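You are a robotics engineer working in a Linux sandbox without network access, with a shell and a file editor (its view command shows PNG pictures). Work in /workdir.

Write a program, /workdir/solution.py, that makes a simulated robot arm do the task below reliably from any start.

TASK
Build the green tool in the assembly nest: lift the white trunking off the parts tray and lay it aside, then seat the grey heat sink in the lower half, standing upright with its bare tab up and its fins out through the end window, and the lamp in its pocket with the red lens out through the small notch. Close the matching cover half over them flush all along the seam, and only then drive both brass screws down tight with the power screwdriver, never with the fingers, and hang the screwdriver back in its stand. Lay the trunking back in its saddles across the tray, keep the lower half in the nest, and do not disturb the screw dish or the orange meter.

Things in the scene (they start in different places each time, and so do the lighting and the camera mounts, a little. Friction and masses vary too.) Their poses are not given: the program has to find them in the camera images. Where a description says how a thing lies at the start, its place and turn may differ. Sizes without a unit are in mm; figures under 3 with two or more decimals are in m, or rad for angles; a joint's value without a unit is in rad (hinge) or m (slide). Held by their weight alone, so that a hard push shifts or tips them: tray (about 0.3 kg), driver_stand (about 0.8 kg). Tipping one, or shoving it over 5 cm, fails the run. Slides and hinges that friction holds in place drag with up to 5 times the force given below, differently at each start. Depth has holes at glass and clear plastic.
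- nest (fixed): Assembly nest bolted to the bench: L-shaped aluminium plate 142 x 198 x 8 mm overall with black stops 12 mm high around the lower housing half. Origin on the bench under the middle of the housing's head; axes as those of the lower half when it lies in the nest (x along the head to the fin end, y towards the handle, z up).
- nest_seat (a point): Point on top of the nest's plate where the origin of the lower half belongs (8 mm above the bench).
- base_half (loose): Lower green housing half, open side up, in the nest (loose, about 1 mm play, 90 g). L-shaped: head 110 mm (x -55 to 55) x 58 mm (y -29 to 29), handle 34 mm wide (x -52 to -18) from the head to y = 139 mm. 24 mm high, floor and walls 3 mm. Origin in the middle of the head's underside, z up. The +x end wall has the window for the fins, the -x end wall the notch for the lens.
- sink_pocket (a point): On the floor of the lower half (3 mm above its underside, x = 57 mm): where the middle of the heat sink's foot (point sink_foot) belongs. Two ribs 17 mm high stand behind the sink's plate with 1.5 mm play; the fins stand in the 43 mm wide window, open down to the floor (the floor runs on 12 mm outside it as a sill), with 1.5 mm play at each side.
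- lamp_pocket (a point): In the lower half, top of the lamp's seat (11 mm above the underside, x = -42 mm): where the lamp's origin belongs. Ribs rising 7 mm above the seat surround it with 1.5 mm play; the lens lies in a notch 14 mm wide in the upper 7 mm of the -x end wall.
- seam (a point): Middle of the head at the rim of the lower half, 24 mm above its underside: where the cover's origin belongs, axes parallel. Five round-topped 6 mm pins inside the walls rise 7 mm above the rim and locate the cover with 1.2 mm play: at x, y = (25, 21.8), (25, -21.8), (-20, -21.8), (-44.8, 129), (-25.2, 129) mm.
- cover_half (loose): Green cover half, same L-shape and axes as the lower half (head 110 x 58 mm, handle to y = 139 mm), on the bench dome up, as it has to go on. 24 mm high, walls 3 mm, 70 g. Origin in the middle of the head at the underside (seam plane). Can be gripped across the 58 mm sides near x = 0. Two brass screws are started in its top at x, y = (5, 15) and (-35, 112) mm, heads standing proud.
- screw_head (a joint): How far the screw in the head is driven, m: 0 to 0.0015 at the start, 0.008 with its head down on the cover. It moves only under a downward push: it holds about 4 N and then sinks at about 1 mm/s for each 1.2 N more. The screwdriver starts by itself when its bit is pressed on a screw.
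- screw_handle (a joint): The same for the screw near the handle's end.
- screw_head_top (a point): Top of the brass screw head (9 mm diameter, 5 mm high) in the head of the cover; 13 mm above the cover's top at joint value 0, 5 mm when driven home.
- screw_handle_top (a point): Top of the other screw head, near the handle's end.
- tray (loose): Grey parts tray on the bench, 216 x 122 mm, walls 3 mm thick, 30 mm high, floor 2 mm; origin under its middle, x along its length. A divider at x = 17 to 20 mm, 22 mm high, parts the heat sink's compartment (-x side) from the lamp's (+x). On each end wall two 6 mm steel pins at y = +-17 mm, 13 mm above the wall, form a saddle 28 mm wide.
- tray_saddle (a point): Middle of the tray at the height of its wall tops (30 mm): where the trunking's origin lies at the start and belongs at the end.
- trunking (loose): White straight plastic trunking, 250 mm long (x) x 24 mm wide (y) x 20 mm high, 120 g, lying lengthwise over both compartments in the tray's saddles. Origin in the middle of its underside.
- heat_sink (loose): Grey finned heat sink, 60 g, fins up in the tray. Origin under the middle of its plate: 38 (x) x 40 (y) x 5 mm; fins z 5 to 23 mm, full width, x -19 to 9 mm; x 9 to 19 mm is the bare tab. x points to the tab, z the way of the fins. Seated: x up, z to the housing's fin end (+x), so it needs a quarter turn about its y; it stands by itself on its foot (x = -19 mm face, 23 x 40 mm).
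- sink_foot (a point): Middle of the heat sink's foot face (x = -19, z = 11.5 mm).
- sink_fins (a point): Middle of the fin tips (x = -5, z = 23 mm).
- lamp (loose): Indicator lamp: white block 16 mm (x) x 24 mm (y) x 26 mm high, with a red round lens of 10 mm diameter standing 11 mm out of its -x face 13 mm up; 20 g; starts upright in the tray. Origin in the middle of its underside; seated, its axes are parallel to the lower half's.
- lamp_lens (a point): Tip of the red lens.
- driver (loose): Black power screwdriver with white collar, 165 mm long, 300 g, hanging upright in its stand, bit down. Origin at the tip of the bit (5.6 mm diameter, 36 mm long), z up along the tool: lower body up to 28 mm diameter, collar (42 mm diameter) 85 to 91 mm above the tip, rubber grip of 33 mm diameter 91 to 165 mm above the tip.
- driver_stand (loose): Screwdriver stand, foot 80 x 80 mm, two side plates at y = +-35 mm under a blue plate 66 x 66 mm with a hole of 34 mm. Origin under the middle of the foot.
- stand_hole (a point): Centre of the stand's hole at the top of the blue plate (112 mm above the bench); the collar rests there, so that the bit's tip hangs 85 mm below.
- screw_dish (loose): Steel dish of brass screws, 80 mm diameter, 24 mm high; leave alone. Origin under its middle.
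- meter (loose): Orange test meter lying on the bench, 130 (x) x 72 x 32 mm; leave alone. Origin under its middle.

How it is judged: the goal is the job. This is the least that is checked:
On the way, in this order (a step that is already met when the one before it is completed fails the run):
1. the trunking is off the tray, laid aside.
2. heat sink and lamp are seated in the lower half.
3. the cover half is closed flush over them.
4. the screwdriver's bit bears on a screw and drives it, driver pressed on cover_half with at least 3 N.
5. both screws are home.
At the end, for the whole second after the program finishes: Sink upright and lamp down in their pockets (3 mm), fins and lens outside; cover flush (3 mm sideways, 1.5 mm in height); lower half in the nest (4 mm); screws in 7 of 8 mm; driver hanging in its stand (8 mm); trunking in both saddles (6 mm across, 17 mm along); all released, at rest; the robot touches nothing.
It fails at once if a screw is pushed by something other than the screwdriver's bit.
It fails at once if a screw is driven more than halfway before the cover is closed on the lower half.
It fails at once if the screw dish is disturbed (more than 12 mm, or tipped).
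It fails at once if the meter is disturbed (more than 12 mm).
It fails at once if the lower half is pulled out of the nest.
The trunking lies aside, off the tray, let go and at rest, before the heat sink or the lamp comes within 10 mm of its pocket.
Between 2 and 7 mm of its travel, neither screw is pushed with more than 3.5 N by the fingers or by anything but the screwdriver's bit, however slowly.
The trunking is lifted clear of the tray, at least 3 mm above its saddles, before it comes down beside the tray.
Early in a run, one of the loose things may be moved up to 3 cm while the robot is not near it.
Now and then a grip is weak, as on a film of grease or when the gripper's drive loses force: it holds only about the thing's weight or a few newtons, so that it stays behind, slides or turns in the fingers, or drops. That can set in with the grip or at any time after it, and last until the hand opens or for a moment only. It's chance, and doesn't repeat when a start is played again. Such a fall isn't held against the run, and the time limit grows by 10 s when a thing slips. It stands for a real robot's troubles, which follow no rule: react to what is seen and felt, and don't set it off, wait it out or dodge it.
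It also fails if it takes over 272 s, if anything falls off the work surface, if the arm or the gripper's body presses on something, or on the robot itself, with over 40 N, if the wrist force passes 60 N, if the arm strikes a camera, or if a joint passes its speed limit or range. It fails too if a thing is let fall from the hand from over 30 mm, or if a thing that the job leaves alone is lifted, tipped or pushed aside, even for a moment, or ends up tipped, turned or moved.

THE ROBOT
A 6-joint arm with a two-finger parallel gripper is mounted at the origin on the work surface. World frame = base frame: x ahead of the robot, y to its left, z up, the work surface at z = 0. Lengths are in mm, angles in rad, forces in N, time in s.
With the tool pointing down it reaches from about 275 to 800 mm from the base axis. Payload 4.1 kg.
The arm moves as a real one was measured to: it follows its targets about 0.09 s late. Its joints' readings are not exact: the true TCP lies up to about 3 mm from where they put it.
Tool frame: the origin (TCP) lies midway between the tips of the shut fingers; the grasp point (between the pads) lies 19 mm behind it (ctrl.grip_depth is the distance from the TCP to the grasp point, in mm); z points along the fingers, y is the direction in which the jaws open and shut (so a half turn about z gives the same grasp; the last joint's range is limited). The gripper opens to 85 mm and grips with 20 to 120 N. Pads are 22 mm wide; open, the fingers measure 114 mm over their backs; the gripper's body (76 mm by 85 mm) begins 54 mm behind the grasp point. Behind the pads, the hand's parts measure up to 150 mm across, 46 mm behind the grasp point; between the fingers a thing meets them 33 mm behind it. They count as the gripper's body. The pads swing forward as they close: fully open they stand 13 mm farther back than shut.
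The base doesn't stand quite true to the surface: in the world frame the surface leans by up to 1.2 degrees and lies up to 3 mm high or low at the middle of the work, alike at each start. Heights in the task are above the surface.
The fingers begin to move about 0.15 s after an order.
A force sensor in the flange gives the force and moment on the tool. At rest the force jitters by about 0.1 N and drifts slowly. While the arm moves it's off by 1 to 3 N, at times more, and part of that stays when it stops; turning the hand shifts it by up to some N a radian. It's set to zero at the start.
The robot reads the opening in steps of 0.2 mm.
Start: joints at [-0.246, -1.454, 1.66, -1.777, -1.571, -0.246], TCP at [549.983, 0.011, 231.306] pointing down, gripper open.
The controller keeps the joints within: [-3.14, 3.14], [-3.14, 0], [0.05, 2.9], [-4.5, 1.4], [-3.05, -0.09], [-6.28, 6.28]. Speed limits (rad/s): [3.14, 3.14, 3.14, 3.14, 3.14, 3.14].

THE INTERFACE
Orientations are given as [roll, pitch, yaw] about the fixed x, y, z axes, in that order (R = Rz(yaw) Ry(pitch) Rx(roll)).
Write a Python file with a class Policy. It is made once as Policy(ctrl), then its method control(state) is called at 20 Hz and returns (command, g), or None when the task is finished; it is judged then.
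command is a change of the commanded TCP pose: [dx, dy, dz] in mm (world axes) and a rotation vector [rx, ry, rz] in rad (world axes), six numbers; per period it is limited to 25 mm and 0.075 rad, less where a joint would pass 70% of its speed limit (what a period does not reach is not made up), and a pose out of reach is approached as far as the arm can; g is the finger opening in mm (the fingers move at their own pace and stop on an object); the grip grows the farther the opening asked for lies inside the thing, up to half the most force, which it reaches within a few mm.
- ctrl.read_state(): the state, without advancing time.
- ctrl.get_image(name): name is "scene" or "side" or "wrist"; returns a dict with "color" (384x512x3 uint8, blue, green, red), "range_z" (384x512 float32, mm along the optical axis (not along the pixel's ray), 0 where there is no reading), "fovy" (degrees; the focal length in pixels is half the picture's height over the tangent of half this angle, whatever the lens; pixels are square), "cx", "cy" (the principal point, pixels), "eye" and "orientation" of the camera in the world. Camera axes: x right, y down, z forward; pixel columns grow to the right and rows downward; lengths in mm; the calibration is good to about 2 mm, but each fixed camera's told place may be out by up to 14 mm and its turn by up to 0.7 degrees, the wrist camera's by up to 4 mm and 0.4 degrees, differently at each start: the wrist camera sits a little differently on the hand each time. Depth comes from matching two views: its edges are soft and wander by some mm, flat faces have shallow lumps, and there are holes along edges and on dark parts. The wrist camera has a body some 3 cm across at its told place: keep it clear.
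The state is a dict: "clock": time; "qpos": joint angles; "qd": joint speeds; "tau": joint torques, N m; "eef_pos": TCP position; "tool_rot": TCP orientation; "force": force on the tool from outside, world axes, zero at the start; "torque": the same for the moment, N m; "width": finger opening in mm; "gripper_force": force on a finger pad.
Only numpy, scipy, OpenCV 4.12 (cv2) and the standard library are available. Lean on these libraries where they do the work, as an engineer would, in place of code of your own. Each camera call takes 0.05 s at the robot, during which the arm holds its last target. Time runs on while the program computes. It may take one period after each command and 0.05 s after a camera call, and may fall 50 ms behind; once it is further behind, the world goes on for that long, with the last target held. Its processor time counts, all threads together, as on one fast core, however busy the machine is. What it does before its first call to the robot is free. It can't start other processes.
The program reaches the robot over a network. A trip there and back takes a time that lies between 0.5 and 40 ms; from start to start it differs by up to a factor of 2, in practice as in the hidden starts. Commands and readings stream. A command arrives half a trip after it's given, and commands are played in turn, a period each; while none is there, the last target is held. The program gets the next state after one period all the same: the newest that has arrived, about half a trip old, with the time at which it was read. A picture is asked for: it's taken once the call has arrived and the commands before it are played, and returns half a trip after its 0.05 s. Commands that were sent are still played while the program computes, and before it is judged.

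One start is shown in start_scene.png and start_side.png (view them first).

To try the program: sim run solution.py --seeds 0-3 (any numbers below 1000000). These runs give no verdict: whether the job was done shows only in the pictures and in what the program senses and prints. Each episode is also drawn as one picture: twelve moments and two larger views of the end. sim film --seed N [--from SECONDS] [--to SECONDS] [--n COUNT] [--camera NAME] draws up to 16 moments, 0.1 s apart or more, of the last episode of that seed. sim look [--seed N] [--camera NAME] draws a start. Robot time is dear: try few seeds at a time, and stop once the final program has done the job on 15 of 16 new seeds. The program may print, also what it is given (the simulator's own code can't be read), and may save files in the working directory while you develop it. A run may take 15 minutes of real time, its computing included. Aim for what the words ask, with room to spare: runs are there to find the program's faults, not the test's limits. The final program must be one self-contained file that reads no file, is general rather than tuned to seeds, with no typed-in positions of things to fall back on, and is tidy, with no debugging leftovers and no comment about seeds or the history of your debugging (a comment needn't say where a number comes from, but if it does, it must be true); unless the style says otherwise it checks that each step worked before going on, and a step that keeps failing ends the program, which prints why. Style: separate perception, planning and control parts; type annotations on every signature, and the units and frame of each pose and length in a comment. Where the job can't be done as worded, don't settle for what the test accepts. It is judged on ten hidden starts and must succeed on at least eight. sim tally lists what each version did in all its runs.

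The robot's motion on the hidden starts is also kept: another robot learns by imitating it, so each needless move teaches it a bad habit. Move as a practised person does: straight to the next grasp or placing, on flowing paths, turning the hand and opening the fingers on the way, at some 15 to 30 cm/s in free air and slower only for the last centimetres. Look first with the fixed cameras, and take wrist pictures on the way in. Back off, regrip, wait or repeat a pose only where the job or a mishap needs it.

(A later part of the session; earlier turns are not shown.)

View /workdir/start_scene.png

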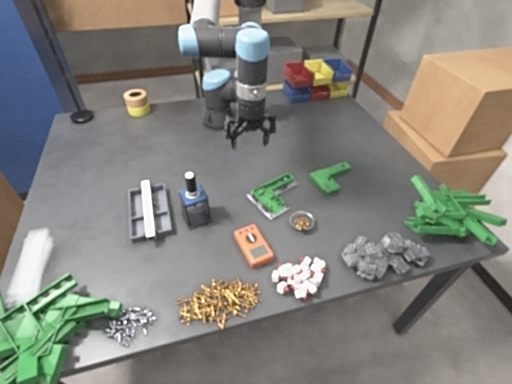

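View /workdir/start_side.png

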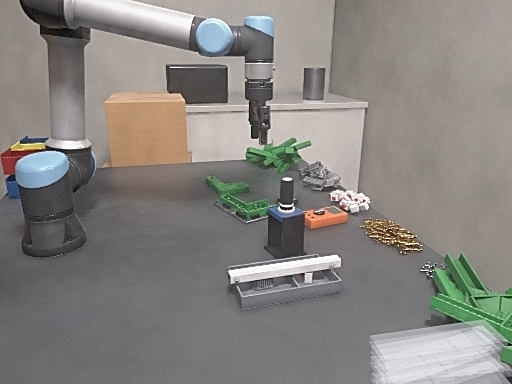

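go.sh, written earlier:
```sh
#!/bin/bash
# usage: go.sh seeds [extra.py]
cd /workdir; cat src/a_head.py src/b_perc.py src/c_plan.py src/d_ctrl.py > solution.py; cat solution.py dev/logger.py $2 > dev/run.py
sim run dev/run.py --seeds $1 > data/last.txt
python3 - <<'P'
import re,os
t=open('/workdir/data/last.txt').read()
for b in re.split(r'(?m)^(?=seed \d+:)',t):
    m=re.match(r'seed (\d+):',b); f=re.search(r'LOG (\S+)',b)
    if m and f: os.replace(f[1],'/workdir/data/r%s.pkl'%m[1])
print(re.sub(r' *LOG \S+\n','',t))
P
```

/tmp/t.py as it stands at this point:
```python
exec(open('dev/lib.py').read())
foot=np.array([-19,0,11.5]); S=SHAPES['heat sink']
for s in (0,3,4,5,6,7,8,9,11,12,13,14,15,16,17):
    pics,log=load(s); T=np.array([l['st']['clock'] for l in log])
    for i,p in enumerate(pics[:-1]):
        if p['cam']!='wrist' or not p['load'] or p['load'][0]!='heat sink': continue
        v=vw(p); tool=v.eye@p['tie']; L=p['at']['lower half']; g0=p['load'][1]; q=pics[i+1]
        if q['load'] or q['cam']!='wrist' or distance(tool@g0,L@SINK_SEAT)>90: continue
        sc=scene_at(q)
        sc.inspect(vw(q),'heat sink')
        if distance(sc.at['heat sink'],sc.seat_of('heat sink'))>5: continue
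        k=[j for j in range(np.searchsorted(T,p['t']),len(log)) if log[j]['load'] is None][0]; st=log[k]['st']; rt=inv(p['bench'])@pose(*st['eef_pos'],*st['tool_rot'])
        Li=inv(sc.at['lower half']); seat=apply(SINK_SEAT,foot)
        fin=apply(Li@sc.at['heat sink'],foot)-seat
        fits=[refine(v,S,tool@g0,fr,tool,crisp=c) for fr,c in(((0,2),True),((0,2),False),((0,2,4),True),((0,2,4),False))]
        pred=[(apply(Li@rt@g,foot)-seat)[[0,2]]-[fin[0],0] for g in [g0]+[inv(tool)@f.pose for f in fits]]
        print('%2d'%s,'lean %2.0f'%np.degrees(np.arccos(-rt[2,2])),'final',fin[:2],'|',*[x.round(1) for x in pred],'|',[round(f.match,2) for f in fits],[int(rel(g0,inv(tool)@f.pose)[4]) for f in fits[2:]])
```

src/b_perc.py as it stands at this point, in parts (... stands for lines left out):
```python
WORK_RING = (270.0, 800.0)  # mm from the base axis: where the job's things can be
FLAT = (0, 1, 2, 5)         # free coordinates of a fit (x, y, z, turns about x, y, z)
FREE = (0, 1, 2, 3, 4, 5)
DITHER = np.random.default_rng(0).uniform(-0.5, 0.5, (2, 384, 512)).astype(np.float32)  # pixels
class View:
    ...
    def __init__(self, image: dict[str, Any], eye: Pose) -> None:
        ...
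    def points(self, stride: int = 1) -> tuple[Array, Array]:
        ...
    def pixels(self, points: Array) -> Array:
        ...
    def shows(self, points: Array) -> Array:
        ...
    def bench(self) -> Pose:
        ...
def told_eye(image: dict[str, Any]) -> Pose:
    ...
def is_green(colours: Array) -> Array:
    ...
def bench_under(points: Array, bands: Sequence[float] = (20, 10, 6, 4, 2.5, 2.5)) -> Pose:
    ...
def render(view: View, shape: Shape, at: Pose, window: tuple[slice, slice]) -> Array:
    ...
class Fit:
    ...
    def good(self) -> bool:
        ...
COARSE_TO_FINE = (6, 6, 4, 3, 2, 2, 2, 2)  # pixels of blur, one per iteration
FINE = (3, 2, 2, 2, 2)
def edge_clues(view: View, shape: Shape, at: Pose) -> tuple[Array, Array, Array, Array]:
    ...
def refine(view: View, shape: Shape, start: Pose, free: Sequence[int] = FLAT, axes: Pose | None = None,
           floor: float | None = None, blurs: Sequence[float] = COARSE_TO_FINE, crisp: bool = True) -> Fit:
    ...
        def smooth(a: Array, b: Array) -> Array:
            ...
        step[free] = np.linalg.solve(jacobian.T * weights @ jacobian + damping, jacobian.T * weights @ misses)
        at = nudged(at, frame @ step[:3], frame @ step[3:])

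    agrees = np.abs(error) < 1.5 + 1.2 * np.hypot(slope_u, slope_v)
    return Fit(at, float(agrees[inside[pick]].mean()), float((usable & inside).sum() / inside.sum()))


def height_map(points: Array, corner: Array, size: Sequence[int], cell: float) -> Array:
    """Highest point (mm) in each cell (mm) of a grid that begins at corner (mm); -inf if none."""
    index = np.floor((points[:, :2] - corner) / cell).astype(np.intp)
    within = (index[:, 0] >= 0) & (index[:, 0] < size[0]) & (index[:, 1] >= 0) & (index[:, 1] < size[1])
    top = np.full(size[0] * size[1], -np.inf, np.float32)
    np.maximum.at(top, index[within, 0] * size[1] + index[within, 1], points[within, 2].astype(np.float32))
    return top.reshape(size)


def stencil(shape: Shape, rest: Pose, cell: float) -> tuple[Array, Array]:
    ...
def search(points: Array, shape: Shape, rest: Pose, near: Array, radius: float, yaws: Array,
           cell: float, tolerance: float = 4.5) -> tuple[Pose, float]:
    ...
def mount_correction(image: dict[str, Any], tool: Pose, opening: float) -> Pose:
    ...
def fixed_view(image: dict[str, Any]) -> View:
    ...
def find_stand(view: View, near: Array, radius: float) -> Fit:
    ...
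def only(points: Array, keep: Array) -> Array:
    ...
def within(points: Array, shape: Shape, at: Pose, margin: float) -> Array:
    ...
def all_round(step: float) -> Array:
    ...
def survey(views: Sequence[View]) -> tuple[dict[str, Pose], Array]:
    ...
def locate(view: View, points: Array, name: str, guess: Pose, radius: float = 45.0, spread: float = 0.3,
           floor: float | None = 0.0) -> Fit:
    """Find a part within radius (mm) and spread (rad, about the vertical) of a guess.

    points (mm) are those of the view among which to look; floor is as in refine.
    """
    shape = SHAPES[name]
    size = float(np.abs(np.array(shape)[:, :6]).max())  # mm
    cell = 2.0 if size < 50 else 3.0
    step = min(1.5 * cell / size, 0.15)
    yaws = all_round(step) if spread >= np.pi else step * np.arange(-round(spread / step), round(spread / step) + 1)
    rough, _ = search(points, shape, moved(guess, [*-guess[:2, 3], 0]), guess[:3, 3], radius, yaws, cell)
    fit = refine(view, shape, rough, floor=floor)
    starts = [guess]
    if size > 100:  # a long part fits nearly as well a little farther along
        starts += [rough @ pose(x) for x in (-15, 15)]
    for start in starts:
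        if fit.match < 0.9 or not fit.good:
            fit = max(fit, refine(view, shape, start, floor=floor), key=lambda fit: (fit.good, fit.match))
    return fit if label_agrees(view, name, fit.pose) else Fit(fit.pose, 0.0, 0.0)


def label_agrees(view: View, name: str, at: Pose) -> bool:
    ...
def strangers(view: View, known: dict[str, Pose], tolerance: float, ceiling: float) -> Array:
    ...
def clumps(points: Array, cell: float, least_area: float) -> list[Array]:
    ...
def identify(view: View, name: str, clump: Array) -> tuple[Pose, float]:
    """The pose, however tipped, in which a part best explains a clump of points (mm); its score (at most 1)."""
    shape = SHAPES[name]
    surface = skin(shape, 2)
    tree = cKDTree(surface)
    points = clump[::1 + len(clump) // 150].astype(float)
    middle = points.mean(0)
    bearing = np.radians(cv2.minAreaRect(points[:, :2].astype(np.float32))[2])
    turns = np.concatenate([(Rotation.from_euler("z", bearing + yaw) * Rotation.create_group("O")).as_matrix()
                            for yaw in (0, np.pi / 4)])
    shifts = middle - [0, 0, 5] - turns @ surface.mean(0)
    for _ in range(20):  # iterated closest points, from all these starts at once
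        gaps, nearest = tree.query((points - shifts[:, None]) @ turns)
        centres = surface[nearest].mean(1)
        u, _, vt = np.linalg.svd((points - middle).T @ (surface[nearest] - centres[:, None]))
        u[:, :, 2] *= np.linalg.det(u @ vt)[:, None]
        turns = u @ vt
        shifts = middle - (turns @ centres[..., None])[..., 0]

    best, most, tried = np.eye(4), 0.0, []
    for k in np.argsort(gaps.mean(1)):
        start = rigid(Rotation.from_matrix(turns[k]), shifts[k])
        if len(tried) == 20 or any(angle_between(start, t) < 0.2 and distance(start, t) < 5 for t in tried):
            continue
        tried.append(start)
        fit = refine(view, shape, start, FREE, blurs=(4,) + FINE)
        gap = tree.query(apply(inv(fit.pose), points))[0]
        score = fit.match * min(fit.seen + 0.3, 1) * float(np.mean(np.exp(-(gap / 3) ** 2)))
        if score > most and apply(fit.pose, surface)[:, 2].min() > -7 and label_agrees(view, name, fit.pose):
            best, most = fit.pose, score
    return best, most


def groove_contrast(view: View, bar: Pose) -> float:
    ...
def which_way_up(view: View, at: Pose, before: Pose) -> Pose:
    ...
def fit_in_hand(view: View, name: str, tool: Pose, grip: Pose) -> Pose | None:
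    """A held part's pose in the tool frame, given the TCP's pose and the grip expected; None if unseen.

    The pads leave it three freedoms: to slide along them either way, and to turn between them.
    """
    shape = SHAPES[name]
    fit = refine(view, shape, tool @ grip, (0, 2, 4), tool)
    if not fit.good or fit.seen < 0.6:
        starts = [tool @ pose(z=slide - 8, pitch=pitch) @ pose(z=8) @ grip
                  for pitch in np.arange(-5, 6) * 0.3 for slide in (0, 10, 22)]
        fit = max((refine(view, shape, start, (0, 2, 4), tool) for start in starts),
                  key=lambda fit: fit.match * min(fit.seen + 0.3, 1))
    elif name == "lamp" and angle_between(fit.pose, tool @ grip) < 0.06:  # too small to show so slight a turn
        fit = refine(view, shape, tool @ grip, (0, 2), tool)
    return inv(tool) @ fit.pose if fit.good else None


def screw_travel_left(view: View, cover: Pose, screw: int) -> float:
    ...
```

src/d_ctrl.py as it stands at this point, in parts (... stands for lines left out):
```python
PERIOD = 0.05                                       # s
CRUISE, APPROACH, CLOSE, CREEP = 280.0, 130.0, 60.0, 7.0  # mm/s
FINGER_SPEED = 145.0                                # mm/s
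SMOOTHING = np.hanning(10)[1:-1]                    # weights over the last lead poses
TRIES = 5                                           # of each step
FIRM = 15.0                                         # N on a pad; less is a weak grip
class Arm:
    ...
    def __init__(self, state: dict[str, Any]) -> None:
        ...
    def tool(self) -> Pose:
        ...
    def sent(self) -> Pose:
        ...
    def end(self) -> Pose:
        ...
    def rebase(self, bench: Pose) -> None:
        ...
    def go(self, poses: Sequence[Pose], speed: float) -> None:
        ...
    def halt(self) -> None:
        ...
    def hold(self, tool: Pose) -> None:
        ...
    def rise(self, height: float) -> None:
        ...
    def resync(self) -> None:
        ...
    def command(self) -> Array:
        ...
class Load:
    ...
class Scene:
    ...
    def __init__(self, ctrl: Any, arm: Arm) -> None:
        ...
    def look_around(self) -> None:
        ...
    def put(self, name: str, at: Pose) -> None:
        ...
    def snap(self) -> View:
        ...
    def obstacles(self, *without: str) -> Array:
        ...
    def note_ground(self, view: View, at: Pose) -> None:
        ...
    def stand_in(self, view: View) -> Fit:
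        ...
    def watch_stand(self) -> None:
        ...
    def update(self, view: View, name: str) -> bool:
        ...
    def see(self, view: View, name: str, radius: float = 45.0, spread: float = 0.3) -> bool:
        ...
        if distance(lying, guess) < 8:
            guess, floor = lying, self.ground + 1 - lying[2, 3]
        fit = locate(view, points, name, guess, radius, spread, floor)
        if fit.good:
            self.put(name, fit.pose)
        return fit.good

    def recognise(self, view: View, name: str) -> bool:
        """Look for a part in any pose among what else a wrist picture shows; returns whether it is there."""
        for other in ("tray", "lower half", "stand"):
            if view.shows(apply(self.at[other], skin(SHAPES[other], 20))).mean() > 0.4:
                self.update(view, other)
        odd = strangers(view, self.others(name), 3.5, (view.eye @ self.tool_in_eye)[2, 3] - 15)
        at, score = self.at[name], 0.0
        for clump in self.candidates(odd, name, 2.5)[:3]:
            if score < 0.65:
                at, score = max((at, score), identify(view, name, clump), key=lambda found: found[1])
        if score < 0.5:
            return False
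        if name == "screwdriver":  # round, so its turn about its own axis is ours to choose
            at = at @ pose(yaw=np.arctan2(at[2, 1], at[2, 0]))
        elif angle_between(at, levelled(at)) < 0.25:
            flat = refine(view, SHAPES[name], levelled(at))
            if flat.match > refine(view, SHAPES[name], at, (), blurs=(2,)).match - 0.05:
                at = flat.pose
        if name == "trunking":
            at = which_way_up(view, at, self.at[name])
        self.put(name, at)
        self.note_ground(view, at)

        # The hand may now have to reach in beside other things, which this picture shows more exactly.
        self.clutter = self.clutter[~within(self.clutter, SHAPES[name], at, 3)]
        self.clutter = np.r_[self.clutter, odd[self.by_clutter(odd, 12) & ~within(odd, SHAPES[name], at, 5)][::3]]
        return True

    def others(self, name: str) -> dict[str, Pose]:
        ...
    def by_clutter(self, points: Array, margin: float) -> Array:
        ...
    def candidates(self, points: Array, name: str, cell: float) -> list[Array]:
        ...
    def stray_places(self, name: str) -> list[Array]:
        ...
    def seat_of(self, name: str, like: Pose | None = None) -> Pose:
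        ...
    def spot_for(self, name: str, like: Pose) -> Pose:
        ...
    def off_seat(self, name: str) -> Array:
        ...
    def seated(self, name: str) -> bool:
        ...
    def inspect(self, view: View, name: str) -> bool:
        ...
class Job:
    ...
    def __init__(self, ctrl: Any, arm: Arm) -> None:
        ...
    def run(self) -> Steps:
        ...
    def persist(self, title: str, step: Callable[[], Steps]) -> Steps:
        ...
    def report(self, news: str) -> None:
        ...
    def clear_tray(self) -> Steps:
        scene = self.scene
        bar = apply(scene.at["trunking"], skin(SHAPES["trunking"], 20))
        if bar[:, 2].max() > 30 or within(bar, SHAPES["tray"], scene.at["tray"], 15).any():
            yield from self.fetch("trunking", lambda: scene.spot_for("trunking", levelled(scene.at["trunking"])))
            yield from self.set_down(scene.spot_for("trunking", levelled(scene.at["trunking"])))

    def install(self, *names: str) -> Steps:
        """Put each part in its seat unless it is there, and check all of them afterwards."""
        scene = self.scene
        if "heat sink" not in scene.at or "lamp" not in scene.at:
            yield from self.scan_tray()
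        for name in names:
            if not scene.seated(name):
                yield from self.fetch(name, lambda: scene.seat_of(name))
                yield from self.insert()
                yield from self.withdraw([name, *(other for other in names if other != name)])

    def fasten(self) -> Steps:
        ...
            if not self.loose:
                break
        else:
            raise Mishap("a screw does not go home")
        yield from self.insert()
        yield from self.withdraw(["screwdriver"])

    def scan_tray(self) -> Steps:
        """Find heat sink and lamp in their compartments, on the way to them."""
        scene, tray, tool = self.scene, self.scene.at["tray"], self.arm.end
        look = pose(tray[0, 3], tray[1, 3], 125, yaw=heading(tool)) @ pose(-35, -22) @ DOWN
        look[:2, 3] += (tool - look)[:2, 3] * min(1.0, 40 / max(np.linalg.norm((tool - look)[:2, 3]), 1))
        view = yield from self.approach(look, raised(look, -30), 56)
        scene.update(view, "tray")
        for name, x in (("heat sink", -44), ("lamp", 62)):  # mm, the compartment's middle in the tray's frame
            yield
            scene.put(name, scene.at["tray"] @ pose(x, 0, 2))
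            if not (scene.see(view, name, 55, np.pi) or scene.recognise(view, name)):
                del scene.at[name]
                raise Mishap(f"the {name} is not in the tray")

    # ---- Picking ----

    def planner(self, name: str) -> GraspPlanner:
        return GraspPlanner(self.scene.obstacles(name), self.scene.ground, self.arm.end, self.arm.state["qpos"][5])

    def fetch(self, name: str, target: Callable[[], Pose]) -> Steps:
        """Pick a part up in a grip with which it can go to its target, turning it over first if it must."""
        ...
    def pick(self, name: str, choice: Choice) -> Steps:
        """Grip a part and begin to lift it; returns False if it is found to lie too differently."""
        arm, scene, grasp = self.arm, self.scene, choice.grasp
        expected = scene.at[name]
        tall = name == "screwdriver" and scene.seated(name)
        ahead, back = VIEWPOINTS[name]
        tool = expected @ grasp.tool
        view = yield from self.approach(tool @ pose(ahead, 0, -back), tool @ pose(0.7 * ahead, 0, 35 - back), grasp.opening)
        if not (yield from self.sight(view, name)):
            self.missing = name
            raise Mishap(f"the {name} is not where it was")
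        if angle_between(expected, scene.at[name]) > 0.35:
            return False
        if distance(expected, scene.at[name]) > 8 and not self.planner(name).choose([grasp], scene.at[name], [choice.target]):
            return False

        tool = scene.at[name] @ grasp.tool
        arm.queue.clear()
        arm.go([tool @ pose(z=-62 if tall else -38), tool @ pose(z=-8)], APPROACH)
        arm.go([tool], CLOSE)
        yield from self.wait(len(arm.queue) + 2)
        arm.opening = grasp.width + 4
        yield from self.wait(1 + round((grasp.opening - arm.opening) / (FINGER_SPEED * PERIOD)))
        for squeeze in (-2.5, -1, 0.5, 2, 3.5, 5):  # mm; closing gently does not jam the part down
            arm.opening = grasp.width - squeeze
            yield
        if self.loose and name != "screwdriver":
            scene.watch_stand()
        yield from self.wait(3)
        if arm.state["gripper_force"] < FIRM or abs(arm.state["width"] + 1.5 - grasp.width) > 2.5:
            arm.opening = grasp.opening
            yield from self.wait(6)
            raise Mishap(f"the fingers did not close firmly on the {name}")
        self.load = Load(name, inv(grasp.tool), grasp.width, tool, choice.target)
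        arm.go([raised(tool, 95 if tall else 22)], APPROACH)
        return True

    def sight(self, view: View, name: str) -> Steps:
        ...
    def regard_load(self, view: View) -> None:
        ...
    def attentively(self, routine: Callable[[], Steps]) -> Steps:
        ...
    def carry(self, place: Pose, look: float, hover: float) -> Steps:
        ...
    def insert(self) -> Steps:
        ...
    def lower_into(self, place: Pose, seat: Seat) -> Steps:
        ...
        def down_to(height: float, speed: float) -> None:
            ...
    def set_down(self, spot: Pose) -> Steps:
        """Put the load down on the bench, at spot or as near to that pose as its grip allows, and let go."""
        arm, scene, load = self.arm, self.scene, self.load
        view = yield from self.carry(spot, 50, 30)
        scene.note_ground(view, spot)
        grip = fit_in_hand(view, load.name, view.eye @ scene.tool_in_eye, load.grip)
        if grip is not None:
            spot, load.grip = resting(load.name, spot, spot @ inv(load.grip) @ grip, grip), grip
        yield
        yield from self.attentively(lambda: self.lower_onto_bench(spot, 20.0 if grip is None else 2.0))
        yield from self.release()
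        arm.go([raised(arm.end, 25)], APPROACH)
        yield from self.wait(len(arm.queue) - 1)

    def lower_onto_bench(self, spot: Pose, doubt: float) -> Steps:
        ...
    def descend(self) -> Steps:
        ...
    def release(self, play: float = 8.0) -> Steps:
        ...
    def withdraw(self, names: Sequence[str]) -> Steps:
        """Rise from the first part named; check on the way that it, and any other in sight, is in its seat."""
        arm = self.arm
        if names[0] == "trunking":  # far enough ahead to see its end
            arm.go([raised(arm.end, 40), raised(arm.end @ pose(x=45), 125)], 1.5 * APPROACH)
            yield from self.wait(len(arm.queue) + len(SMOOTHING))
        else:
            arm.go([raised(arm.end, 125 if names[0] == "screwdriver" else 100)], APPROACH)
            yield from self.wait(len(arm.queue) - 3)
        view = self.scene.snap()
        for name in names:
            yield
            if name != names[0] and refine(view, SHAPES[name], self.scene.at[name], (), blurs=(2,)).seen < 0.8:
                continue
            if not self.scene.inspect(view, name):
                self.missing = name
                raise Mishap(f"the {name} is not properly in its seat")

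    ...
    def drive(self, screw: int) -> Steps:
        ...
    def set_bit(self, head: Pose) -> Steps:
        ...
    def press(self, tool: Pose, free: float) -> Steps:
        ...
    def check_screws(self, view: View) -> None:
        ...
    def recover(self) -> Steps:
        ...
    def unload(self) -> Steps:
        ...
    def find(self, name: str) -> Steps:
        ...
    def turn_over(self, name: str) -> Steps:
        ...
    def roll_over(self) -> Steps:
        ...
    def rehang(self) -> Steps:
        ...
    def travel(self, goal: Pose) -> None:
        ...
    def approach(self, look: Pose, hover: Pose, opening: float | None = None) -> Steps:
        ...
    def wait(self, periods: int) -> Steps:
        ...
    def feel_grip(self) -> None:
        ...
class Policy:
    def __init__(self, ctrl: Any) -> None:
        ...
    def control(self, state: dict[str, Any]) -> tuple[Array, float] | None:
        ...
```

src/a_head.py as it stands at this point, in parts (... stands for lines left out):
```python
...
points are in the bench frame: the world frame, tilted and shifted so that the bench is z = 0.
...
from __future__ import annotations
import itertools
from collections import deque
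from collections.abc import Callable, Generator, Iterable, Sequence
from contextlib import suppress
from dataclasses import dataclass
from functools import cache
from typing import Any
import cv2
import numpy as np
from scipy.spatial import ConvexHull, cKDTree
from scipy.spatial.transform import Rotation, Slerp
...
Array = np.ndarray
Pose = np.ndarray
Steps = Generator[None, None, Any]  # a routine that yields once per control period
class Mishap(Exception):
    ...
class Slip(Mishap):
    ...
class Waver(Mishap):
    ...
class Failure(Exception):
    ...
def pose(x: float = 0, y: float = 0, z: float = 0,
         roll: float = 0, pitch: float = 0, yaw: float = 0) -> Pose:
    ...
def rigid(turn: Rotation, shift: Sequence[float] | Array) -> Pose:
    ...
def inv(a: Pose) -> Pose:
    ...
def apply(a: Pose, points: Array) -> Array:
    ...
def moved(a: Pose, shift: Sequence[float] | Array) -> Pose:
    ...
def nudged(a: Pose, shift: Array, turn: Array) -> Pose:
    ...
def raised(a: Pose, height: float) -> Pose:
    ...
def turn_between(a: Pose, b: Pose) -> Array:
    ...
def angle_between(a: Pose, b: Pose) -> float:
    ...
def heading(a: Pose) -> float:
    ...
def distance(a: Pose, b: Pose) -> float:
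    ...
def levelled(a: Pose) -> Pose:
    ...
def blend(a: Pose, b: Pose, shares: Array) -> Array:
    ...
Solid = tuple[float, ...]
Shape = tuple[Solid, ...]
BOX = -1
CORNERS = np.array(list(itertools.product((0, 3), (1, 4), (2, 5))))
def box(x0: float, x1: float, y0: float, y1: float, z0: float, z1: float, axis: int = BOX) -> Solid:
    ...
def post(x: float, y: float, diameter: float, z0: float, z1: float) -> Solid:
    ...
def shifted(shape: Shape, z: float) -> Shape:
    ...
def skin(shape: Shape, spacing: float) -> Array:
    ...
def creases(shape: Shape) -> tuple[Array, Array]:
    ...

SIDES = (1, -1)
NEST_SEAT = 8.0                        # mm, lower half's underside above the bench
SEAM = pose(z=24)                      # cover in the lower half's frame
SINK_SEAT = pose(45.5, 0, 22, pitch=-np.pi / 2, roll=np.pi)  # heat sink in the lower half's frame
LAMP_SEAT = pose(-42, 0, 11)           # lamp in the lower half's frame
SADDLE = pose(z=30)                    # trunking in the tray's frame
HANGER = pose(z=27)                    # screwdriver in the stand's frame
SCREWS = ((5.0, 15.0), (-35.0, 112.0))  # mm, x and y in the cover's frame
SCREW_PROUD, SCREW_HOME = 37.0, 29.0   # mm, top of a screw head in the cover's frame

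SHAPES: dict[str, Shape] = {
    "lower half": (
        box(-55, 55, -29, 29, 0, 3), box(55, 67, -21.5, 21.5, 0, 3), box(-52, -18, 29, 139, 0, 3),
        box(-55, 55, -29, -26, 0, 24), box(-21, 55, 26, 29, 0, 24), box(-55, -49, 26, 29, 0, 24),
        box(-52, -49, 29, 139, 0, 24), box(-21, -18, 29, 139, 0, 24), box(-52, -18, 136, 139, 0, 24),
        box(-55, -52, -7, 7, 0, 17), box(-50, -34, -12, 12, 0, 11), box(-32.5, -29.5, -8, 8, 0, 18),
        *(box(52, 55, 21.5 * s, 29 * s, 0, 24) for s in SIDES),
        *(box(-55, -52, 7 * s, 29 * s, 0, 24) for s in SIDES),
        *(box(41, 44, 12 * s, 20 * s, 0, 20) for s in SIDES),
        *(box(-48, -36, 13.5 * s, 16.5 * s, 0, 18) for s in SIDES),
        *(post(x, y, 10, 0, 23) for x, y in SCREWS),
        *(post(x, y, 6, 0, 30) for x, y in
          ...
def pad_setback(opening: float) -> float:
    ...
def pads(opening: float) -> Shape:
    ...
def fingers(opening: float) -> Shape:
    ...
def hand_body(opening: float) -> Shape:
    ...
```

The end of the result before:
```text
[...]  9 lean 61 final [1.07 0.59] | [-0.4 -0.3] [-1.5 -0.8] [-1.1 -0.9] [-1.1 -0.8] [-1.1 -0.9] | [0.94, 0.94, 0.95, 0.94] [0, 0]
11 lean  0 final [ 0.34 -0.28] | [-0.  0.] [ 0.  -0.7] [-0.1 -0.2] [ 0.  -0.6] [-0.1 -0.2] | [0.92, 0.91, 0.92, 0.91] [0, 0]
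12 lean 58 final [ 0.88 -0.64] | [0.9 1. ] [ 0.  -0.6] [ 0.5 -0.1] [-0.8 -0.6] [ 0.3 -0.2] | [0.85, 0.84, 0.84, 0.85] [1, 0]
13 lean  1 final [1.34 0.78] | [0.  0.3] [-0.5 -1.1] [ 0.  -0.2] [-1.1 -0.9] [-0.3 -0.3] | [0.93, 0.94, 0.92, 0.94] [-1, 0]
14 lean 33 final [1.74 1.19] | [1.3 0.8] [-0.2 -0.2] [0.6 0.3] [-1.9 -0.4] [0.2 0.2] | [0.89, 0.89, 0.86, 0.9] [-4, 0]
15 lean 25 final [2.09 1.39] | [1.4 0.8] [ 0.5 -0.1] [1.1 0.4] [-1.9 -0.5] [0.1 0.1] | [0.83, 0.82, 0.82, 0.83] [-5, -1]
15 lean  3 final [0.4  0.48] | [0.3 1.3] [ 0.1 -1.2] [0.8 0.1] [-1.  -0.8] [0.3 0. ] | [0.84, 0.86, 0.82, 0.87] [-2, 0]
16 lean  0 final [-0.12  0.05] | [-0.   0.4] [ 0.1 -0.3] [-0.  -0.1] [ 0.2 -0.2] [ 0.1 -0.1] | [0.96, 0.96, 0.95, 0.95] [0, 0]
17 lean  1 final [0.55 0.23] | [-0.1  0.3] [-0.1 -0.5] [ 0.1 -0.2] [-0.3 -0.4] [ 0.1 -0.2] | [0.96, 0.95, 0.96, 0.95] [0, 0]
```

```bash
cd /workdir && cat > /tmp/t.py <<'E'
exec(open('dev/lib.py').read())
for name in ('lamp','cover','heat sink'):
  S=SHAPES[name]; R=[]
  for s in (0,3,4,5,6,7,8,9,11,12,13,14,15,16,17):
    pics,log=load(s); T=np.array([l['st']['clock'] for l in log])
    for i,p in enumerate(pics[:-1]):
        if p['cam']!='wrist' or not p['load'] or p['load'][0]!=name: continue
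        v=vw(p); tool=v.eye@p['tie']; L=p['at']['lower half']; g0=p['load'][1]; q=pics[i+1]
        if q['load'] or q['cam']!='wrist' or distance(tool@g0,L@SEATS[name].pose)>130: continue
        sc=scene_at(q); w=vw(q); sc.inspect(w,name)
        if distance(sc.at[name],sc.seat_of(name))>5: continue
        k=[j for j in range(np.searchsorted(T,p['t']),len(log)) if log[j]['load'] is None][0]; st=log[k]['st']; rt=inv(p['bench'])@pose(*st['eef_pos'],*st['tool_rot'])
        Li=inv(sc.at['lower half']); fin=Li@sc.at[name]
        if name=='heat sink':
            f=[refine(w,S,sc.seat_of(name),fr,crisp=c) for fr in (FLAT,FREE) for c in (True,False)]
            R.append(np.concatenate([rel(SINK_SEAT,Li@x.pose)[[0,1,2,4,5]] for x in f])); continue
        fits=[refine(v,S,tool@g0,fr,tool,crisp=c) for fr,c in(((0,2),True),((0,2),False),((0,2,4),True),((0,2,4),False))]
        R.append(np.concatenate([rel(fin,Li@rt@g)[[0,2,4]] for g in [g0]+[inv(tool)@f.pose for f in fits]]))
  R=np.array(R); print(name,len(R)); print(R.mean(0).reshape(-1,5 if name=='heat sink' else 3)); print(R.std(0).reshape(-1,5 if name=='heat sink' else 3))
E
python3 /tmp/t.py
```

```text
lamp 15
[[-0.11 -0.04 -0.01]
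 [ 0.   -0.14 -0.01]
 [-0.03 -0.08 -0.01]
 [-0.08 -0.1   0.36]
 [ 0.01 -0.07 -0.19]]
[[0.38 0.13 0.01]
 [0.37 0.15 0.01]
 [0.34 0.14 0.01]
 [0.46 0.14 1.52]
 [0.33 0.15 0.75]]
cover 15
[[-0.46  1.56  0.57]
 [-0.48 -0.43  0.57]
 [-0.45 -0.43  0.57]
 [-0.37 -0.16  0.01]
 [-0.35 -0.15  0.02]]
[[0.73 4.14 1.42]
 [0.59 0.8  1.42]
 [0.54 0.8  1.42]
 [0.52 0.42 0.1 ]
 [0.48 0.42 0.1 ]]
heat sink 16
[[ 0.8   0.4  -0.08 -0.    0.34]
 [ 0.86  0.37 -0.4  -0.    0.13]
 [ 0.78  0.47 -0.13 -0.04  0.27]
 [ 1.01  0.43 -0.51 -0.78  0.03]]
[[0.63 0.59 0.25 0.   0.49]
 [0.75 0.43 0.3  0.   0.41]
 [0.84 0.55 0.28 1.06 0.39]
 [0.96 0.44 0.31 1.55 0.38]]
```

```bash
cd /workdir && cat > /tmp/e12.py <<'E'
exec(open('dev/ed.py').read())
b=F('b_perc.py')
b.between('''    shape = SHAPES[name]
    fit = refine(view, shape, tool @ grip, (0, 2, 4), tool)''','''    return inv(tool) @ fit.pose if fit.good else None''','''    def fit_from(start: Pose) -> Fit:
        """By depth alone, since the colour picture of a held part blurs while the hand moves."""
        return refine(view, SHAPES[name], start, (0, 2, 4), tool, crisp=False)

    fit = fit_from(tool @ grip)
    if not fit.good or fit.seen < 0.6:
        starts = [tool @ pose(z=slide - 8, pitch=pitch) @ pose(z=8) @ grip
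                  for pitch in np.arange(-5, 6) * 0.3 for slide in (0, 10, 22)]
        fit = max(map(fit_from, starts), key=lambda fit: fit.match * min(fit.seen + 0.3, 1))
''')
d=F('d_ctrl.py')
d.r('''        return GraspPlanner(self.scene.obstacles(name), self.scene.ground, self.arm.end, self.arm.state["qpos"][5])''',
'''        scene = self.scene
        ground = min(scene.ground, apply(scene.at[name], skin(SHAPES[name], 20))[:, 2].min())  # mm
        return GraspPlanner(scene.obstacles(name), ground, self.arm.end, self.arm.state["qpos"][5])''')
E
python3 /tmp/e12.py; cat > /tmp/t.py <<'E'
exec(open('dev/lib.py').read())
for s in (0,1,2,3,4,9,11,12,13,14,15,16,17):
    pics,log=load(s)
    c=[p for p in pics if p['cam']=='wrist' and p['load'] and p['load'][0]=='trunking' and p['t']<15]
    if not c: continue
    p=c[-1]; tr=[q for q in pics if 'lamp' in q['at']][0]; sc=scene_at(p); v=vw(p); out=[]
    for name,x in (("heat sink", -44), ("lamp", 62)):
        t=time.process_time(); sc.put(name, sc.at["tray"] @ pose(x, 0, 2)); r=sc.see(v,name,55,np.pi); f=refine(v,SHAPES[name],sc.at[name],(),blurs=(2,))
        out+=[name,r,rel(tr['at'][name],sc.at[name])[[0,1,5]].round(1),'%.2f/%.2f %.0fms'%(f.match,f.seen,1000*(time.process_time()-t))]
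    print(s,*out)
E
python3 /tmp/t.py
```

```text
11 heat sink True [ 0.8  0.2 -0.7] 0.95/0.71 80ms lamp True [ 0.7  0.3 -1.9] 0.96/1.00 57ms
12 heat sink True [0.6 0.1 0.6] 0.97/1.00 68ms lamp False [-7.2 -3.7  5.3] 0.00/0.00 18ms
13 heat sink True [0.3 0.7 0.1] 0.98/1.00 71ms lamp False [ -8.9   9.7 -32.7] 0.00/0.00 20ms
14 heat sink True [ 0.5  0.1 -0.1] 0.97/0.99 68ms lamp False [ 7.3  7.1 22.2] 0.59/1.00 19ms
15 heat sink True [ 1.3 -1.4 -0.5] 0.98/1.00 71ms lamp True [ 0.8 -1.1  0.8] 0.98/1.00 52ms
```

```bash
cd /workdir && cat > /tmp/t.py <<'E'
exec(open('dev/lib.py').read())
for s in (0,1,2,3,4,9,11,12,13,14,15,16,17):
    pics,log=load(s); k=[i for i,q in enumerate(pics) if 'lamp' in q['at']][0]; tr=pics[k]; out=[]
    for i in (3,k):
        p=pics[i]; sc=scene_at(p); sc.at['tray']=tr['at']['tray']; v=vw(p)
        for name,x in (("heat sink", -44), ("lamp", 62)):
            if i==k and name!='lamp': continue
            sc.put(name, sc.at["tray"] @ pose(x, 0, 2)); r=sc.see(v,name,55,np.pi); f=refine(v,SHAPES[name],sc.at[name],(),blurs=(2,))
            out+=['|',name[:4],int(r),rel(tr['at'][name],sc.at[name])[[0,1,5]].round(),'%.2f/%.2f'%(f.match,f.seen)]
    print(s,*out,'| lamp in tray',show(inv(tr['at']['tray'])@tr['at']['lamp'])[[0,1,5]].round(),show(inv(tr['at']['tray'])@tr['at']['heat sink'])[[0,1,5]].round())
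E
python3 /tmp/t.py
```

```text
0 | heat 0 [  5.  -5. -93.] 0.28/0.28 | lamp 1 [ 1.  0. -1.] 0.94/0.52 | lamp 1 [ 2. -0.  2.] 0.90/1.00 | lamp in tray [60. 12. 11.] [-50.   4.  93.]
Traceback (most recent call last):
  File "/tmp/t.py", line 5, in <module>
    p=pics[i]; sc=scene_at(p); sc.at['tray']=tr['at']['tray']; v=vw(p)
                  ~~~~~~~~^^^
  File "<string>", line 21, in scene_at
KeyError: 'clutter'
```

```bash
cd /workdir && sed -i 's/(0,1,2,3,4,9,11/(0,3,4,9,11/' /tmp/t.py && python3 /tmp/t.py
```

```text
0 | heat 0 [  5.  -5. -93.] 0.28/0.28 | lamp 1 [ 1.  0. -1.] 0.94/0.52 | lamp 1 [ 2. -0.  2.] 0.90/1.00 | lamp in tray [60. 12. 11.] [-50.   4.  93.]
3 | heat 0 [ -8.   5. -99.] 0.21/0.27 | lamp 0 [-2.  1. 32.] 0.00/0.00 | lamp 1 [ 1. -0.  1.] 0.97/1.00 | lamp in tray [ 64.  -1. -32.] [-36.  -5.  99.]
4 | heat 0 [ -7.  -4. -90.] 0.27/0.22 | lamp 0 [-1. -0.  9.] 0.00/0.00 | lamp 1 [ 0. -1. -3.] 0.93/1.00 | lamp in tray [63.  0. -9.] [-37.   4.  90.]
9 | heat 1 [-0. -1.  1.] 0.92/0.45 | lamp 0 [ -7.  -5. -29.] 0.00/0.00 | lamp 1 [-0.  0.  1.] 0.93/1.00 | lamp in tray [68.  6. 29.] [-40.  12.  99.]
11 | heat 0 [  5.  -1. -87.] 0.52/0.19 | lamp 0 [ -2.   6. -26.] 0.00/0.00 | lamp 1 [-0.  1.  0.] 0.98/1.00 | lamp in tray [64. -6. 26.] [-49.   1.  87.]
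12 | heat 0 [ -7. -10. -80.] 0.18/0.16 | lamp 0 [-7. -4.  5.] 0.00/0.00 | lamp 1 [-2. -1. -1.] 0.93/1.00 | lamp in tray [69.  4. -5.] [-37.  10.  80.]
13 | heat 0 [ -3. -12. -95.] 0.14/0.15 | lamp 0 [ -9.  11. -33.] 0.00/0.00 | lamp 1 [-1. -1.  0.] 0.95/1.00 | lamp in tray [ 70. -11.  33.] [-40.  11.  95.]
14 | heat 0 [ -6.  -0. -94.] 0.41/0.11 | lamp 0 [ 8.  7. 22.] 0.00/0.00 | lamp 1 [-0. -1. -1.] 0.96/1.00 | lamp in tray [ 55.  -8. -22.] [-38.   1.  94.]
15 | heat 0 [ -6.  -0. -97.] 0.35/0.18 | lamp 0 [-5.  3. 17.] 0.00/0.00 | lamp 1 [ 2. -1. -2.] 0.92/1.00 | lamp in tray [ 67.  -3. -17.] [-38.  -0.  97.]
16 | heat 0 [  3.  -1. -81.] 0.30/0.24 | lamp 0 [  2.  -6. -12.] 0.00/0.00 | lamp 1 [-0.  0.  1.] 0.96/1.00 | lamp in tray [61.  6. 12.] [-47.   1.  81.]
17 | heat 0 [  1.  -1. -99.] 0.48/0.22 | lamp 0 [-5.  2.  8.] 0.00/0.00 | lamp 1 [-1. -0. -2.] 0.98/1.00 | lamp in tray [67. -2. -8.] [-45.   1.  99.]
```

```bash
cd /workdir && cat > /tmp/e13.py <<'E'
exec(open('dev/ed.py').read())
b=F('b_perc.py')
b.r('''def height_map(''','''def compare(view: View, shape: Shape, at: Pose) -> Fit:
    """How well the view shows a shape at exactly this pose."""
    return refine(view, shape, at, (), blurs=(2,))


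def height_map(''')
F('a_head.py').r('''HANGER = pose(z=27) ''','''COMPARTMENTS = {"heat sink": pose(-44, 0, 2), "lamp": pose(62, 0, 2)}  # their middles, in the tray's frame
HANGER = pose(z=27) ''')
d=F('d_ctrl.py')
d.r("refine(view, SHAPES[name], at, (), blurs=(2,)).match","compare(view, SHAPES[name], at).match")
d.r("refine(view, SHAPES[name], self.scene.at[name], (), blurs=(2,)).seen","compare(view, SHAPES[name], self.scene.at[name]).seen")
d.r('''    def recognise(''','''    def look_in_tray(self, view: View, name: str) -> None:
        """Note heat sink or lamp, if it is not yet found and the picture shows it plainly in its compartment."""
        if name not in self.at:
            self.at[name] = self.at["tray"] @ COMPARTMENTS[name]
            fit = compare(view, SHAPES[name], self.at[name]) if self.see(view, name, 55, np.pi) else None
            if fit is None or fit.match < 0.85 or fit.seen < 0.6:
                del self.at[name]

    def recognise(''')
d.r('''            yield from self.set_down(scene.spot_for("trunking", levelled(scene.at["trunking"])))
''','''            view = yield from self.set_down(scene.spot_for("trunking", levelled(scene.at["trunking"])))
            scene.look_in_tray(view, "heat sink")
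''')
d.r('''        if "heat sink" not in scene.at or "lamp" not in scene.at:
            yield from self.scan_tray()
        for name in names:
''','''        for name in names:
            if name not in scene.at:
                yield from self.scan_tray(name)
''')
d.between('    def scan_tray(','    # ---- Picking','''    def scan_tray(self, name: str) -> Steps:
        """Find heat sink or lamp, which no earlier picture has shown, on the way to it."""
        scene, tray, tool = self.scene, self.scene.at["tray"], self.arm.end
        look = pose(tray[0, 3], tray[1, 3], 125, yaw=heading(tool)) @ pose(-35, -22) @ DOWN
        look[:2, 3] += (tool - look)[:2, 3] * min(1.0, 40 / max(np.linalg.norm((tool - look)[:2, 3]), 1))
        view = yield from self.approach(look, raised(look, -30), 56)
        scene.update(view, "tray")
        yield
        scene.put(name, scene.at["tray"] @ COMPARTMENTS[name])
        if not (scene.see(view, name, 55, np.pi) or scene.recognise(view, name)):
            self.missing = name
            raise Mishap(f"the {name} is not in the tray")

''')
d.r('''        arm.go([tool], CLOSE)
        yield from self.wait(len(arm.queue) + 2)
''','''        arm.go([tool], CLOSE)
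        if name == "heat sink":
            yield
            scene.look_in_tray(view, "lamp")
        yield from self.wait(len(arm.queue) + 2)
''')
d.r('''        """Put the load down on the bench, at spot or as near to that pose as its grip allows, and let go."""''',
'''        """Put the load on the bench, as nearly at spot as its grip allows; returns the picture taken on the way."""''')
d.r('''        arm.go([raised(arm.end, 25)], APPROACH)
        yield from self.wait(len(arm.queue) - 1)
''','''        arm.go([raised(arm.end, 25)], APPROACH)
        yield from self.wait(len(arm.queue) - 2)
        return view
''')
E
python3 /tmp/e13.py; echo 1 > dev/verbose; dev/go.sh 12,14,15,18 | grep -v "upd\|screw [01]"
```

```text
seed 12: ran (60.87 s, 0.23 s of it while the program computed)
  peaks (forces smoothed over 0.04 s; joint_speed as a share of its limit): {'wrist_N': 28.18, 'joint_speed': 0.38}
  printed:
          see trunking True [ 6.53  0.13 -0.05  0.  ] 0.98/0.90 ground -1.5
          hold trunking [ 0.57  0.54 -0.04] 0.89/0.85
          touch [-0.86 -0.7   5.47] left 0 z -2.5
          see heat sink True [ 7.61 10.28 -0.89 80.26] 1.00/1.00 ground -1.0
      6.4 s  done: lay the trunking aside
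          see heat sink True [-1.83 -0.94  0.32 -0.07] 0.90/0.98 ground -1.8
          see lamp True [ 6.75  3.33 -0.62 -6.3 ] 0.96/1.00 ground -2.2
          hold heat sink [-0.69  0.8   0.6 ] 0.87/0.95
          touch [ 0.98 -0.17  4.9 ] left 0 z 29.4
          INSPECT heat sink True [-0.13 -0.83  0.34  0.   -0.    0.54] [0.32 0.83 0.34] 0.97/0.85
     14.9 s  done: seat the heat sink
          see lamp True [ 1.08 -1.54  1.09 -1.1 ] 0.99/1.00 ground -1.4
          hold lamp [ 0.16 -0.02  0.08] 0.86/0.94
          touch [-1.97  0.14  7.73] left 0 z 18.8
          INSPECT lamp True [-0.02 -1.32  0.09  0.    0.   -0.21] [0.06 1.35 0.09] 0.94/1.00
     22.8 s  done: seat the lamp
          see cover True [-20.24   3.68   2.11  -3.32] 0.97/0.95 ground 2.0
          hold cover [-0.03  0.65 -0.29] 0.96/0.70
          touch [-0.94  0.05  6.52] left 0 z 31.7
          INSPECT cover True [ 0.9   0.82 -0.03 -0.01 -0.09  0.35] [1.08 1.16 0.12] 0.96/0.87
     32.9 s  done: close the cover
          INSPECT screwdriver True [ 0.14  0.11  0.54  0.    0.   -0.  ] [0.14 0.11 0.54] 0.94/1.00
          hold screwdriver [-0.16  0.24 -0.16] 0.93/0.86
          hold screwdriver [-0.04 -0.02 -0.03] 0.93/0.86
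          hold screwdriver [-0.12  0.05 -0.06] 0.94/0.86
          touch [-0.78  0.64  5.49] left 0 z 29.0
          INSPECT screwdriver True [ 0.92  1.05  0.46  0.    0.   -0.  ] [0.92 1.05 0.46] 0.96/1.00
     50.2 s  done: drive the screws and hang the screwdriver
          see trunking True [-0.46  1.13  0.32  0.01] 0.99/0.84 ground -1.7
          hold trunking [ 0.55  0.55 -0.07] 0.90/0.85
          touch [-0.8  -0.42  5.11] left 0 z 28.1
          INSPECT trunking True [-0.74  1.13 -0.08  0.    0.   -0.05] [0.76 1.24 0.08] 0.98/0.73
     59.2 s  done: lay the trunking back
seed 14: ran (63.37 s, 0.22 s of it while the program computed)
  peaks (forces smoothed over 0.04 s; joint_speed as a share of its limit): {'wrist_N': 27.36, 'joint_speed': 0.41}
  printed:
          see trunking True [ 2.04 -0.2   0.01 -0.05] 0.98/0.76 ground -1.2
          hold trunking [0.33 0.53 0.01] 0.90/0.85
          touch [-1.88 -0.77  8.37] left 0 z -2.3
          see heat sink True [ 7.07  0.54 -0.9  93.93] 1.00/0.99 ground -0.6
      6.1 s  done: lay the trunking aside
          see heat sink True [-0.51 -0.53  0.4  -0.05] 0.94/1.00 ground -1.1
          see lamp True [ -7.45  -7.42  -0.16 -23.52] 0.97/1.00 ground -1.4
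          t=9.80 grip force 21.2 width 39.3 heat sink
          hold heat sink [ 0.1   0.44 -0.61] 0.91/0.98
          touch None left 0 z 14.9
          t=13.42 grip force 16.6 width 39.4 None
          see heat sink True [-0.11  1.41  3.08  0.23] 0.96/1.00 ground -1.2
          hold heat sink [-0.41  0.73 -0.51] 0.90/0.96
          touch [0.92 0.18 4.53] left 0 z 30.3
          INSPECT heat sink True [ 0.18  1.28 -0.05  0.   -0.    0.04] [0.2  1.29 0.05] 0.94/1.00
     20.3 s  done: seat the heat sink
          see lamp True [ 0.13 -0.68  0.7   0.74] 0.98/0.96 ground -1.1
          hold lamp [-0.53  0.26 -0.98] 0.94/0.84
          touch [-0.67  0.53  4.56] left 0 z 19.9
          INSPECT lamp True [ 0.8   1.14 -0.01  0.    0.    1.04] [1.02 1.29 0.01] 0.89/1.00
          INSPECT heat sink True [ 0.06  1.42 -0.08  0.   -0.   -0.23] [0.14 1.42 0.08] 0.93/1.00
     28.2 s  done: seat the lamp
          see cover True [ 13.62 -18.     2.1    0.3 ] 0.96/1.00 ground 2.0
          hold cover [-0.27  0.6   0.43] 0.96/0.73
          touch [-0.46  0.96  4.6 ] left 0 z 32.8
          INSPECT cover True [ 1.04  0.68  0.03 -0.06 -0.02  0.39] [1.24 1.07 0.13] 0.97/0.89
     36.7 s  done: close the cover
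          INSPECT screwdriver True [ 0.1   0.19  0.67  0.    0.   -0.  ] [0.1  0.19 0.67] 0.92/1.00
          hold screwdriver [-0.84  0.44 -0.28] 0.94/0.87
          hold screwdriver [ 0.15 -0.    0.07] 0.93/0.87
          hold screwdriver [-0.27  0.04 -0.15] 0.93/0.87
          touch [-0.99 -0.24  4.39] left 0 z 26.9
          INSPECT screwdriver True [0.82 0.72 0.51 0.   0.   0.  ] [0.82 0.72 0.51] 0.96/1.00
     53.9 s  done: drive the screws and hang the screwdriver
          see trunking True [0.14 0.94 0.36 0.07] 0.99/0.87 ground -1.5
          hold trunking [0.2  0.52 0.  ] 0.90/0.85
          touch [-1.44 -0.25  4.62] left 0 z 28.5
          INSPECT trunking True [-0.56  1.09 -0.05  0.    0.   -0.04] [0.57 1.18 0.05] 0.97/0.72
     61.7 s  done: lay the trunking back
seed 15: ran (67.58 s, 0.27 s of it while the program computed)
  peaks (forces smoothed over 0.04 s; joint_speed as a share of its limit): {'wrist_N': 27.75, 'joint_speed': 0.47}
  printed:
          see trunking True [-6.99 -0.77  0.    0.03] 0.99/0.91 ground -1.6
          t=4.51 grip force 27.5 width 23.3 trunking
          hold trunking [ 0.23  0.36 -0.1 ] 0.90/0.88
          touch None left 0 z -3.8
          t=7.07 grip force 21.0 width 23.5 None
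          see heat sink True [ 7.04 -1.4   0.26 96.49] 0.99/1.00 ground 0.4
      7.4 s  done: lay the trunking aside
          see heat sink True [ 0.87  0.99 -1.21 -1.  ] 0.96/1.00 ground -1.4
          see lamp True [  4.91  -2.76   0.03 -18.83] 0.98/1.00 ground -1.3
          hold heat sink [ 1.    1.04 -1.69] 0.79/0.98
          touch [ 0.6  -1.93  7.74] left 0 z 16.7
          see heat sink True [ 0.85  0.42 -0.15  0.55] 0.97/1.00 ground -2.0
          hold heat sink [-0.96  0.52 -2.04] 0.84/0.98
          touch [ 0.38 -0.42  4.27] left 0 z 30.2
          INSPECT heat sink True [ 0.21  1.08  0.31  0.   -0.    0.82] [0.49 1.41 0.31] 0.91/1.00
     21.7 s  done: seat the heat sink
          see lamp True [-0.15  0.14  1.07  2.07] 0.94/1.00 ground -1.1
          hold lamp [ 0.15  0.03 -0.37] 0.95/0.89
          touch [-0.86  0.63  6.23] left 0 z 18.8
          INSPECT lamp True [-0.3   1.05  0.08  0.    0.    0.34] [0.37 1.1  0.08] 0.96/1.00
          INSPECT heat sink True [ 0.63  1.05 -0.08  0.   -0.   -0.06] [0.65 1.05 0.08] 0.95/1.00
     30.5 s  done: seat the lamp
          see cover True [19.17 15.72  1.55  0.44] 0.96/0.99 ground 1.7
          hold cover [ 0.47  0.24 -0.49] 0.96/0.70
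          touch [-0.98 -0.47  5.54] left 0 z 32.2
          INSPECT cover True [ 0.3   0.73  0.04  0.01 -0.07  0.22] [0.41 0.95 0.12] 0.98/0.87
     40.3 s  done: close the cover
          INSPECT screwdriver True [0.46 0.56 0.72 0.   0.   0.  ] [0.46 0.56 0.72] 0.97/1.00
          hold screwdriver [-1.04 -0.01 -0.45] 0.92/0.87
          hold screwdriver [0.2  0.01 0.08] 0.94/0.87
          hold screwdriver [ 0.    0.12 -0.05] 0.94/0.87
          touch [-0.37  0.51  5.96] left 0 z 29.6
          INSPECT screwdriver True [0.69 1.1  0.58 0.   0.   0.  ] [0.69 1.1  0.58] 0.95/1.00
     57.4 s  done: drive the screws and hang the screwdriver
          see trunking True [1.81 1.43 2.96 0.12] 0.99/0.91 ground -0.6
          hold trunking [ 0.27  0.61 -0.06] 0.90/0.87
          touch [-1.6  -0.25  5.91] left 0 z 28.0
          INSPECT trunking True [ 0.39  1.01  0.    0.    0.   -0.02] [0.39 1.07 0.  ] 0.96/0.81
     65.9 s  done: lay the trunking back
seed 18: ran (59.38 s, 0.36 s of it while the program computed)
  peaks (forces smoothed over 0.04 s; joint_speed as a share of its limit): {'wrist_N': 29.17, 'joint_speed': 0.48}
  printed:
          see trunking True [2.8  0.22 0.08 0.08] 0.94/0.90 ground -0.6
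          hold trunking [ 0.35 -0.15 -0.02] 0.89/0.88
          touch [-1.46 -1.03  7.68] left 0 z -0.4
          see heat sink True [  2.45   5.83   0.03 100.39] 0.98/0.43 ground 0.9
      6.5 s  done: lay the trunking aside
          see heat sink True [ 1.29  6.71  0.27 99.4 ] 0.97/1.00 ground 0.2
          see heat sink True [ 0.53  0.4  -0.18 -0.43] 0.95/1.00 ground 0.0
          see lamp True [-4.81 -3.41 -0.09  8.43] 1.00/1.00 ground -0.5
          hold heat sink [ 0.14  0.63 -1.31] 0.84/0.97
          touch [ 0.51 -0.21  4.28] left 0 z 30.7
          INSPECT heat sink True [ 0.41  0.34  0.1   0.   -0.    1.22] [0.84 0.83 0.1 ] 0.92/1.00
     16.2 s  done: seat the heat sink
          see lamp True [-0.07  1.05  0.55 -0.36] 0.96/1.00 ground -0.2
          hold lamp [-0.55 -0.21 -0.57] 0.94/0.85
          touch [-1.24  0.56  5.64] left 0 z 20.1
          INSPECT lamp True [0.2  0.74 0.25 0.   0.   1.24] [0.46 0.92 0.25] 0.97/1.00
          INSPECT heat sink True [ 0.45  0.65  0.23  0.   -0.    0.69] [0.7  0.93 0.23] 0.96/1.00
     24.3 s  done: seat the lamp
          see cover True [ 3.33 26.2   1.37  1.29] 0.97/1.00 ground 1.3
          hold cover [-0.09 -0.01 -0.08] 0.96/0.75
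          touch [-1.47 -0.22  5.21] left 0 z 33.0
          INSPECT cover True [ 0.11  0.62  0.22  0.05 -0.1   0.04] [0.12 0.66 0.34] 0.97/0.89
     33.6 s  done: close the cover
          INSPECT screwdriver True [-0.21 -4.58  0.97  0.    0.    0.  ] [0.21 4.58 0.97] 0.93/1.00
          hold screwdriver [-0.85 -0.2  -0.45] 0.92/0.89
          hold screwdriver [-0.02 -0.    0.01] 0.92/0.88
          hold screwdriver [-0.03  0.06 -0.05] 0.92/0.89
          touch [ 0.41 -1.49  7.68] left 0 z 28.4
          INSPECT screwdriver True [ 0.41 -2.81  0.89  0.    0.   -0.  ] [0.41 2.81 0.89] 0.96/1.00
     49.9 s  done: drive the screws and hang the screwdriver
          see trunking True [-0.28  1.58 -0.3  -0.19] 0.96/0.90 ground -0.4
          hold trunking [ 0.64 -0.21 -0.07] 0.89/0.87
          touch [-0.81 -0.55  5.36] left 0 z 30.0
          INSPECT trunking True [-0.46  0.47  0.13  0.    0.    0.13] [0.49 0.75 0.13] 0.97/0.75
     57.7 s  done: lay the trunking back
seed 12 drawn, picture: /workdir/pics/film_59_12.png
seed 14 drawn, picture: /workdir/pics/film_59_14.png
seed 15 drawn, picture: /workdir/pics/film_59_15.png
seed 18 drawn, picture: /workdir/pics/film_59_18.png
4 run
```

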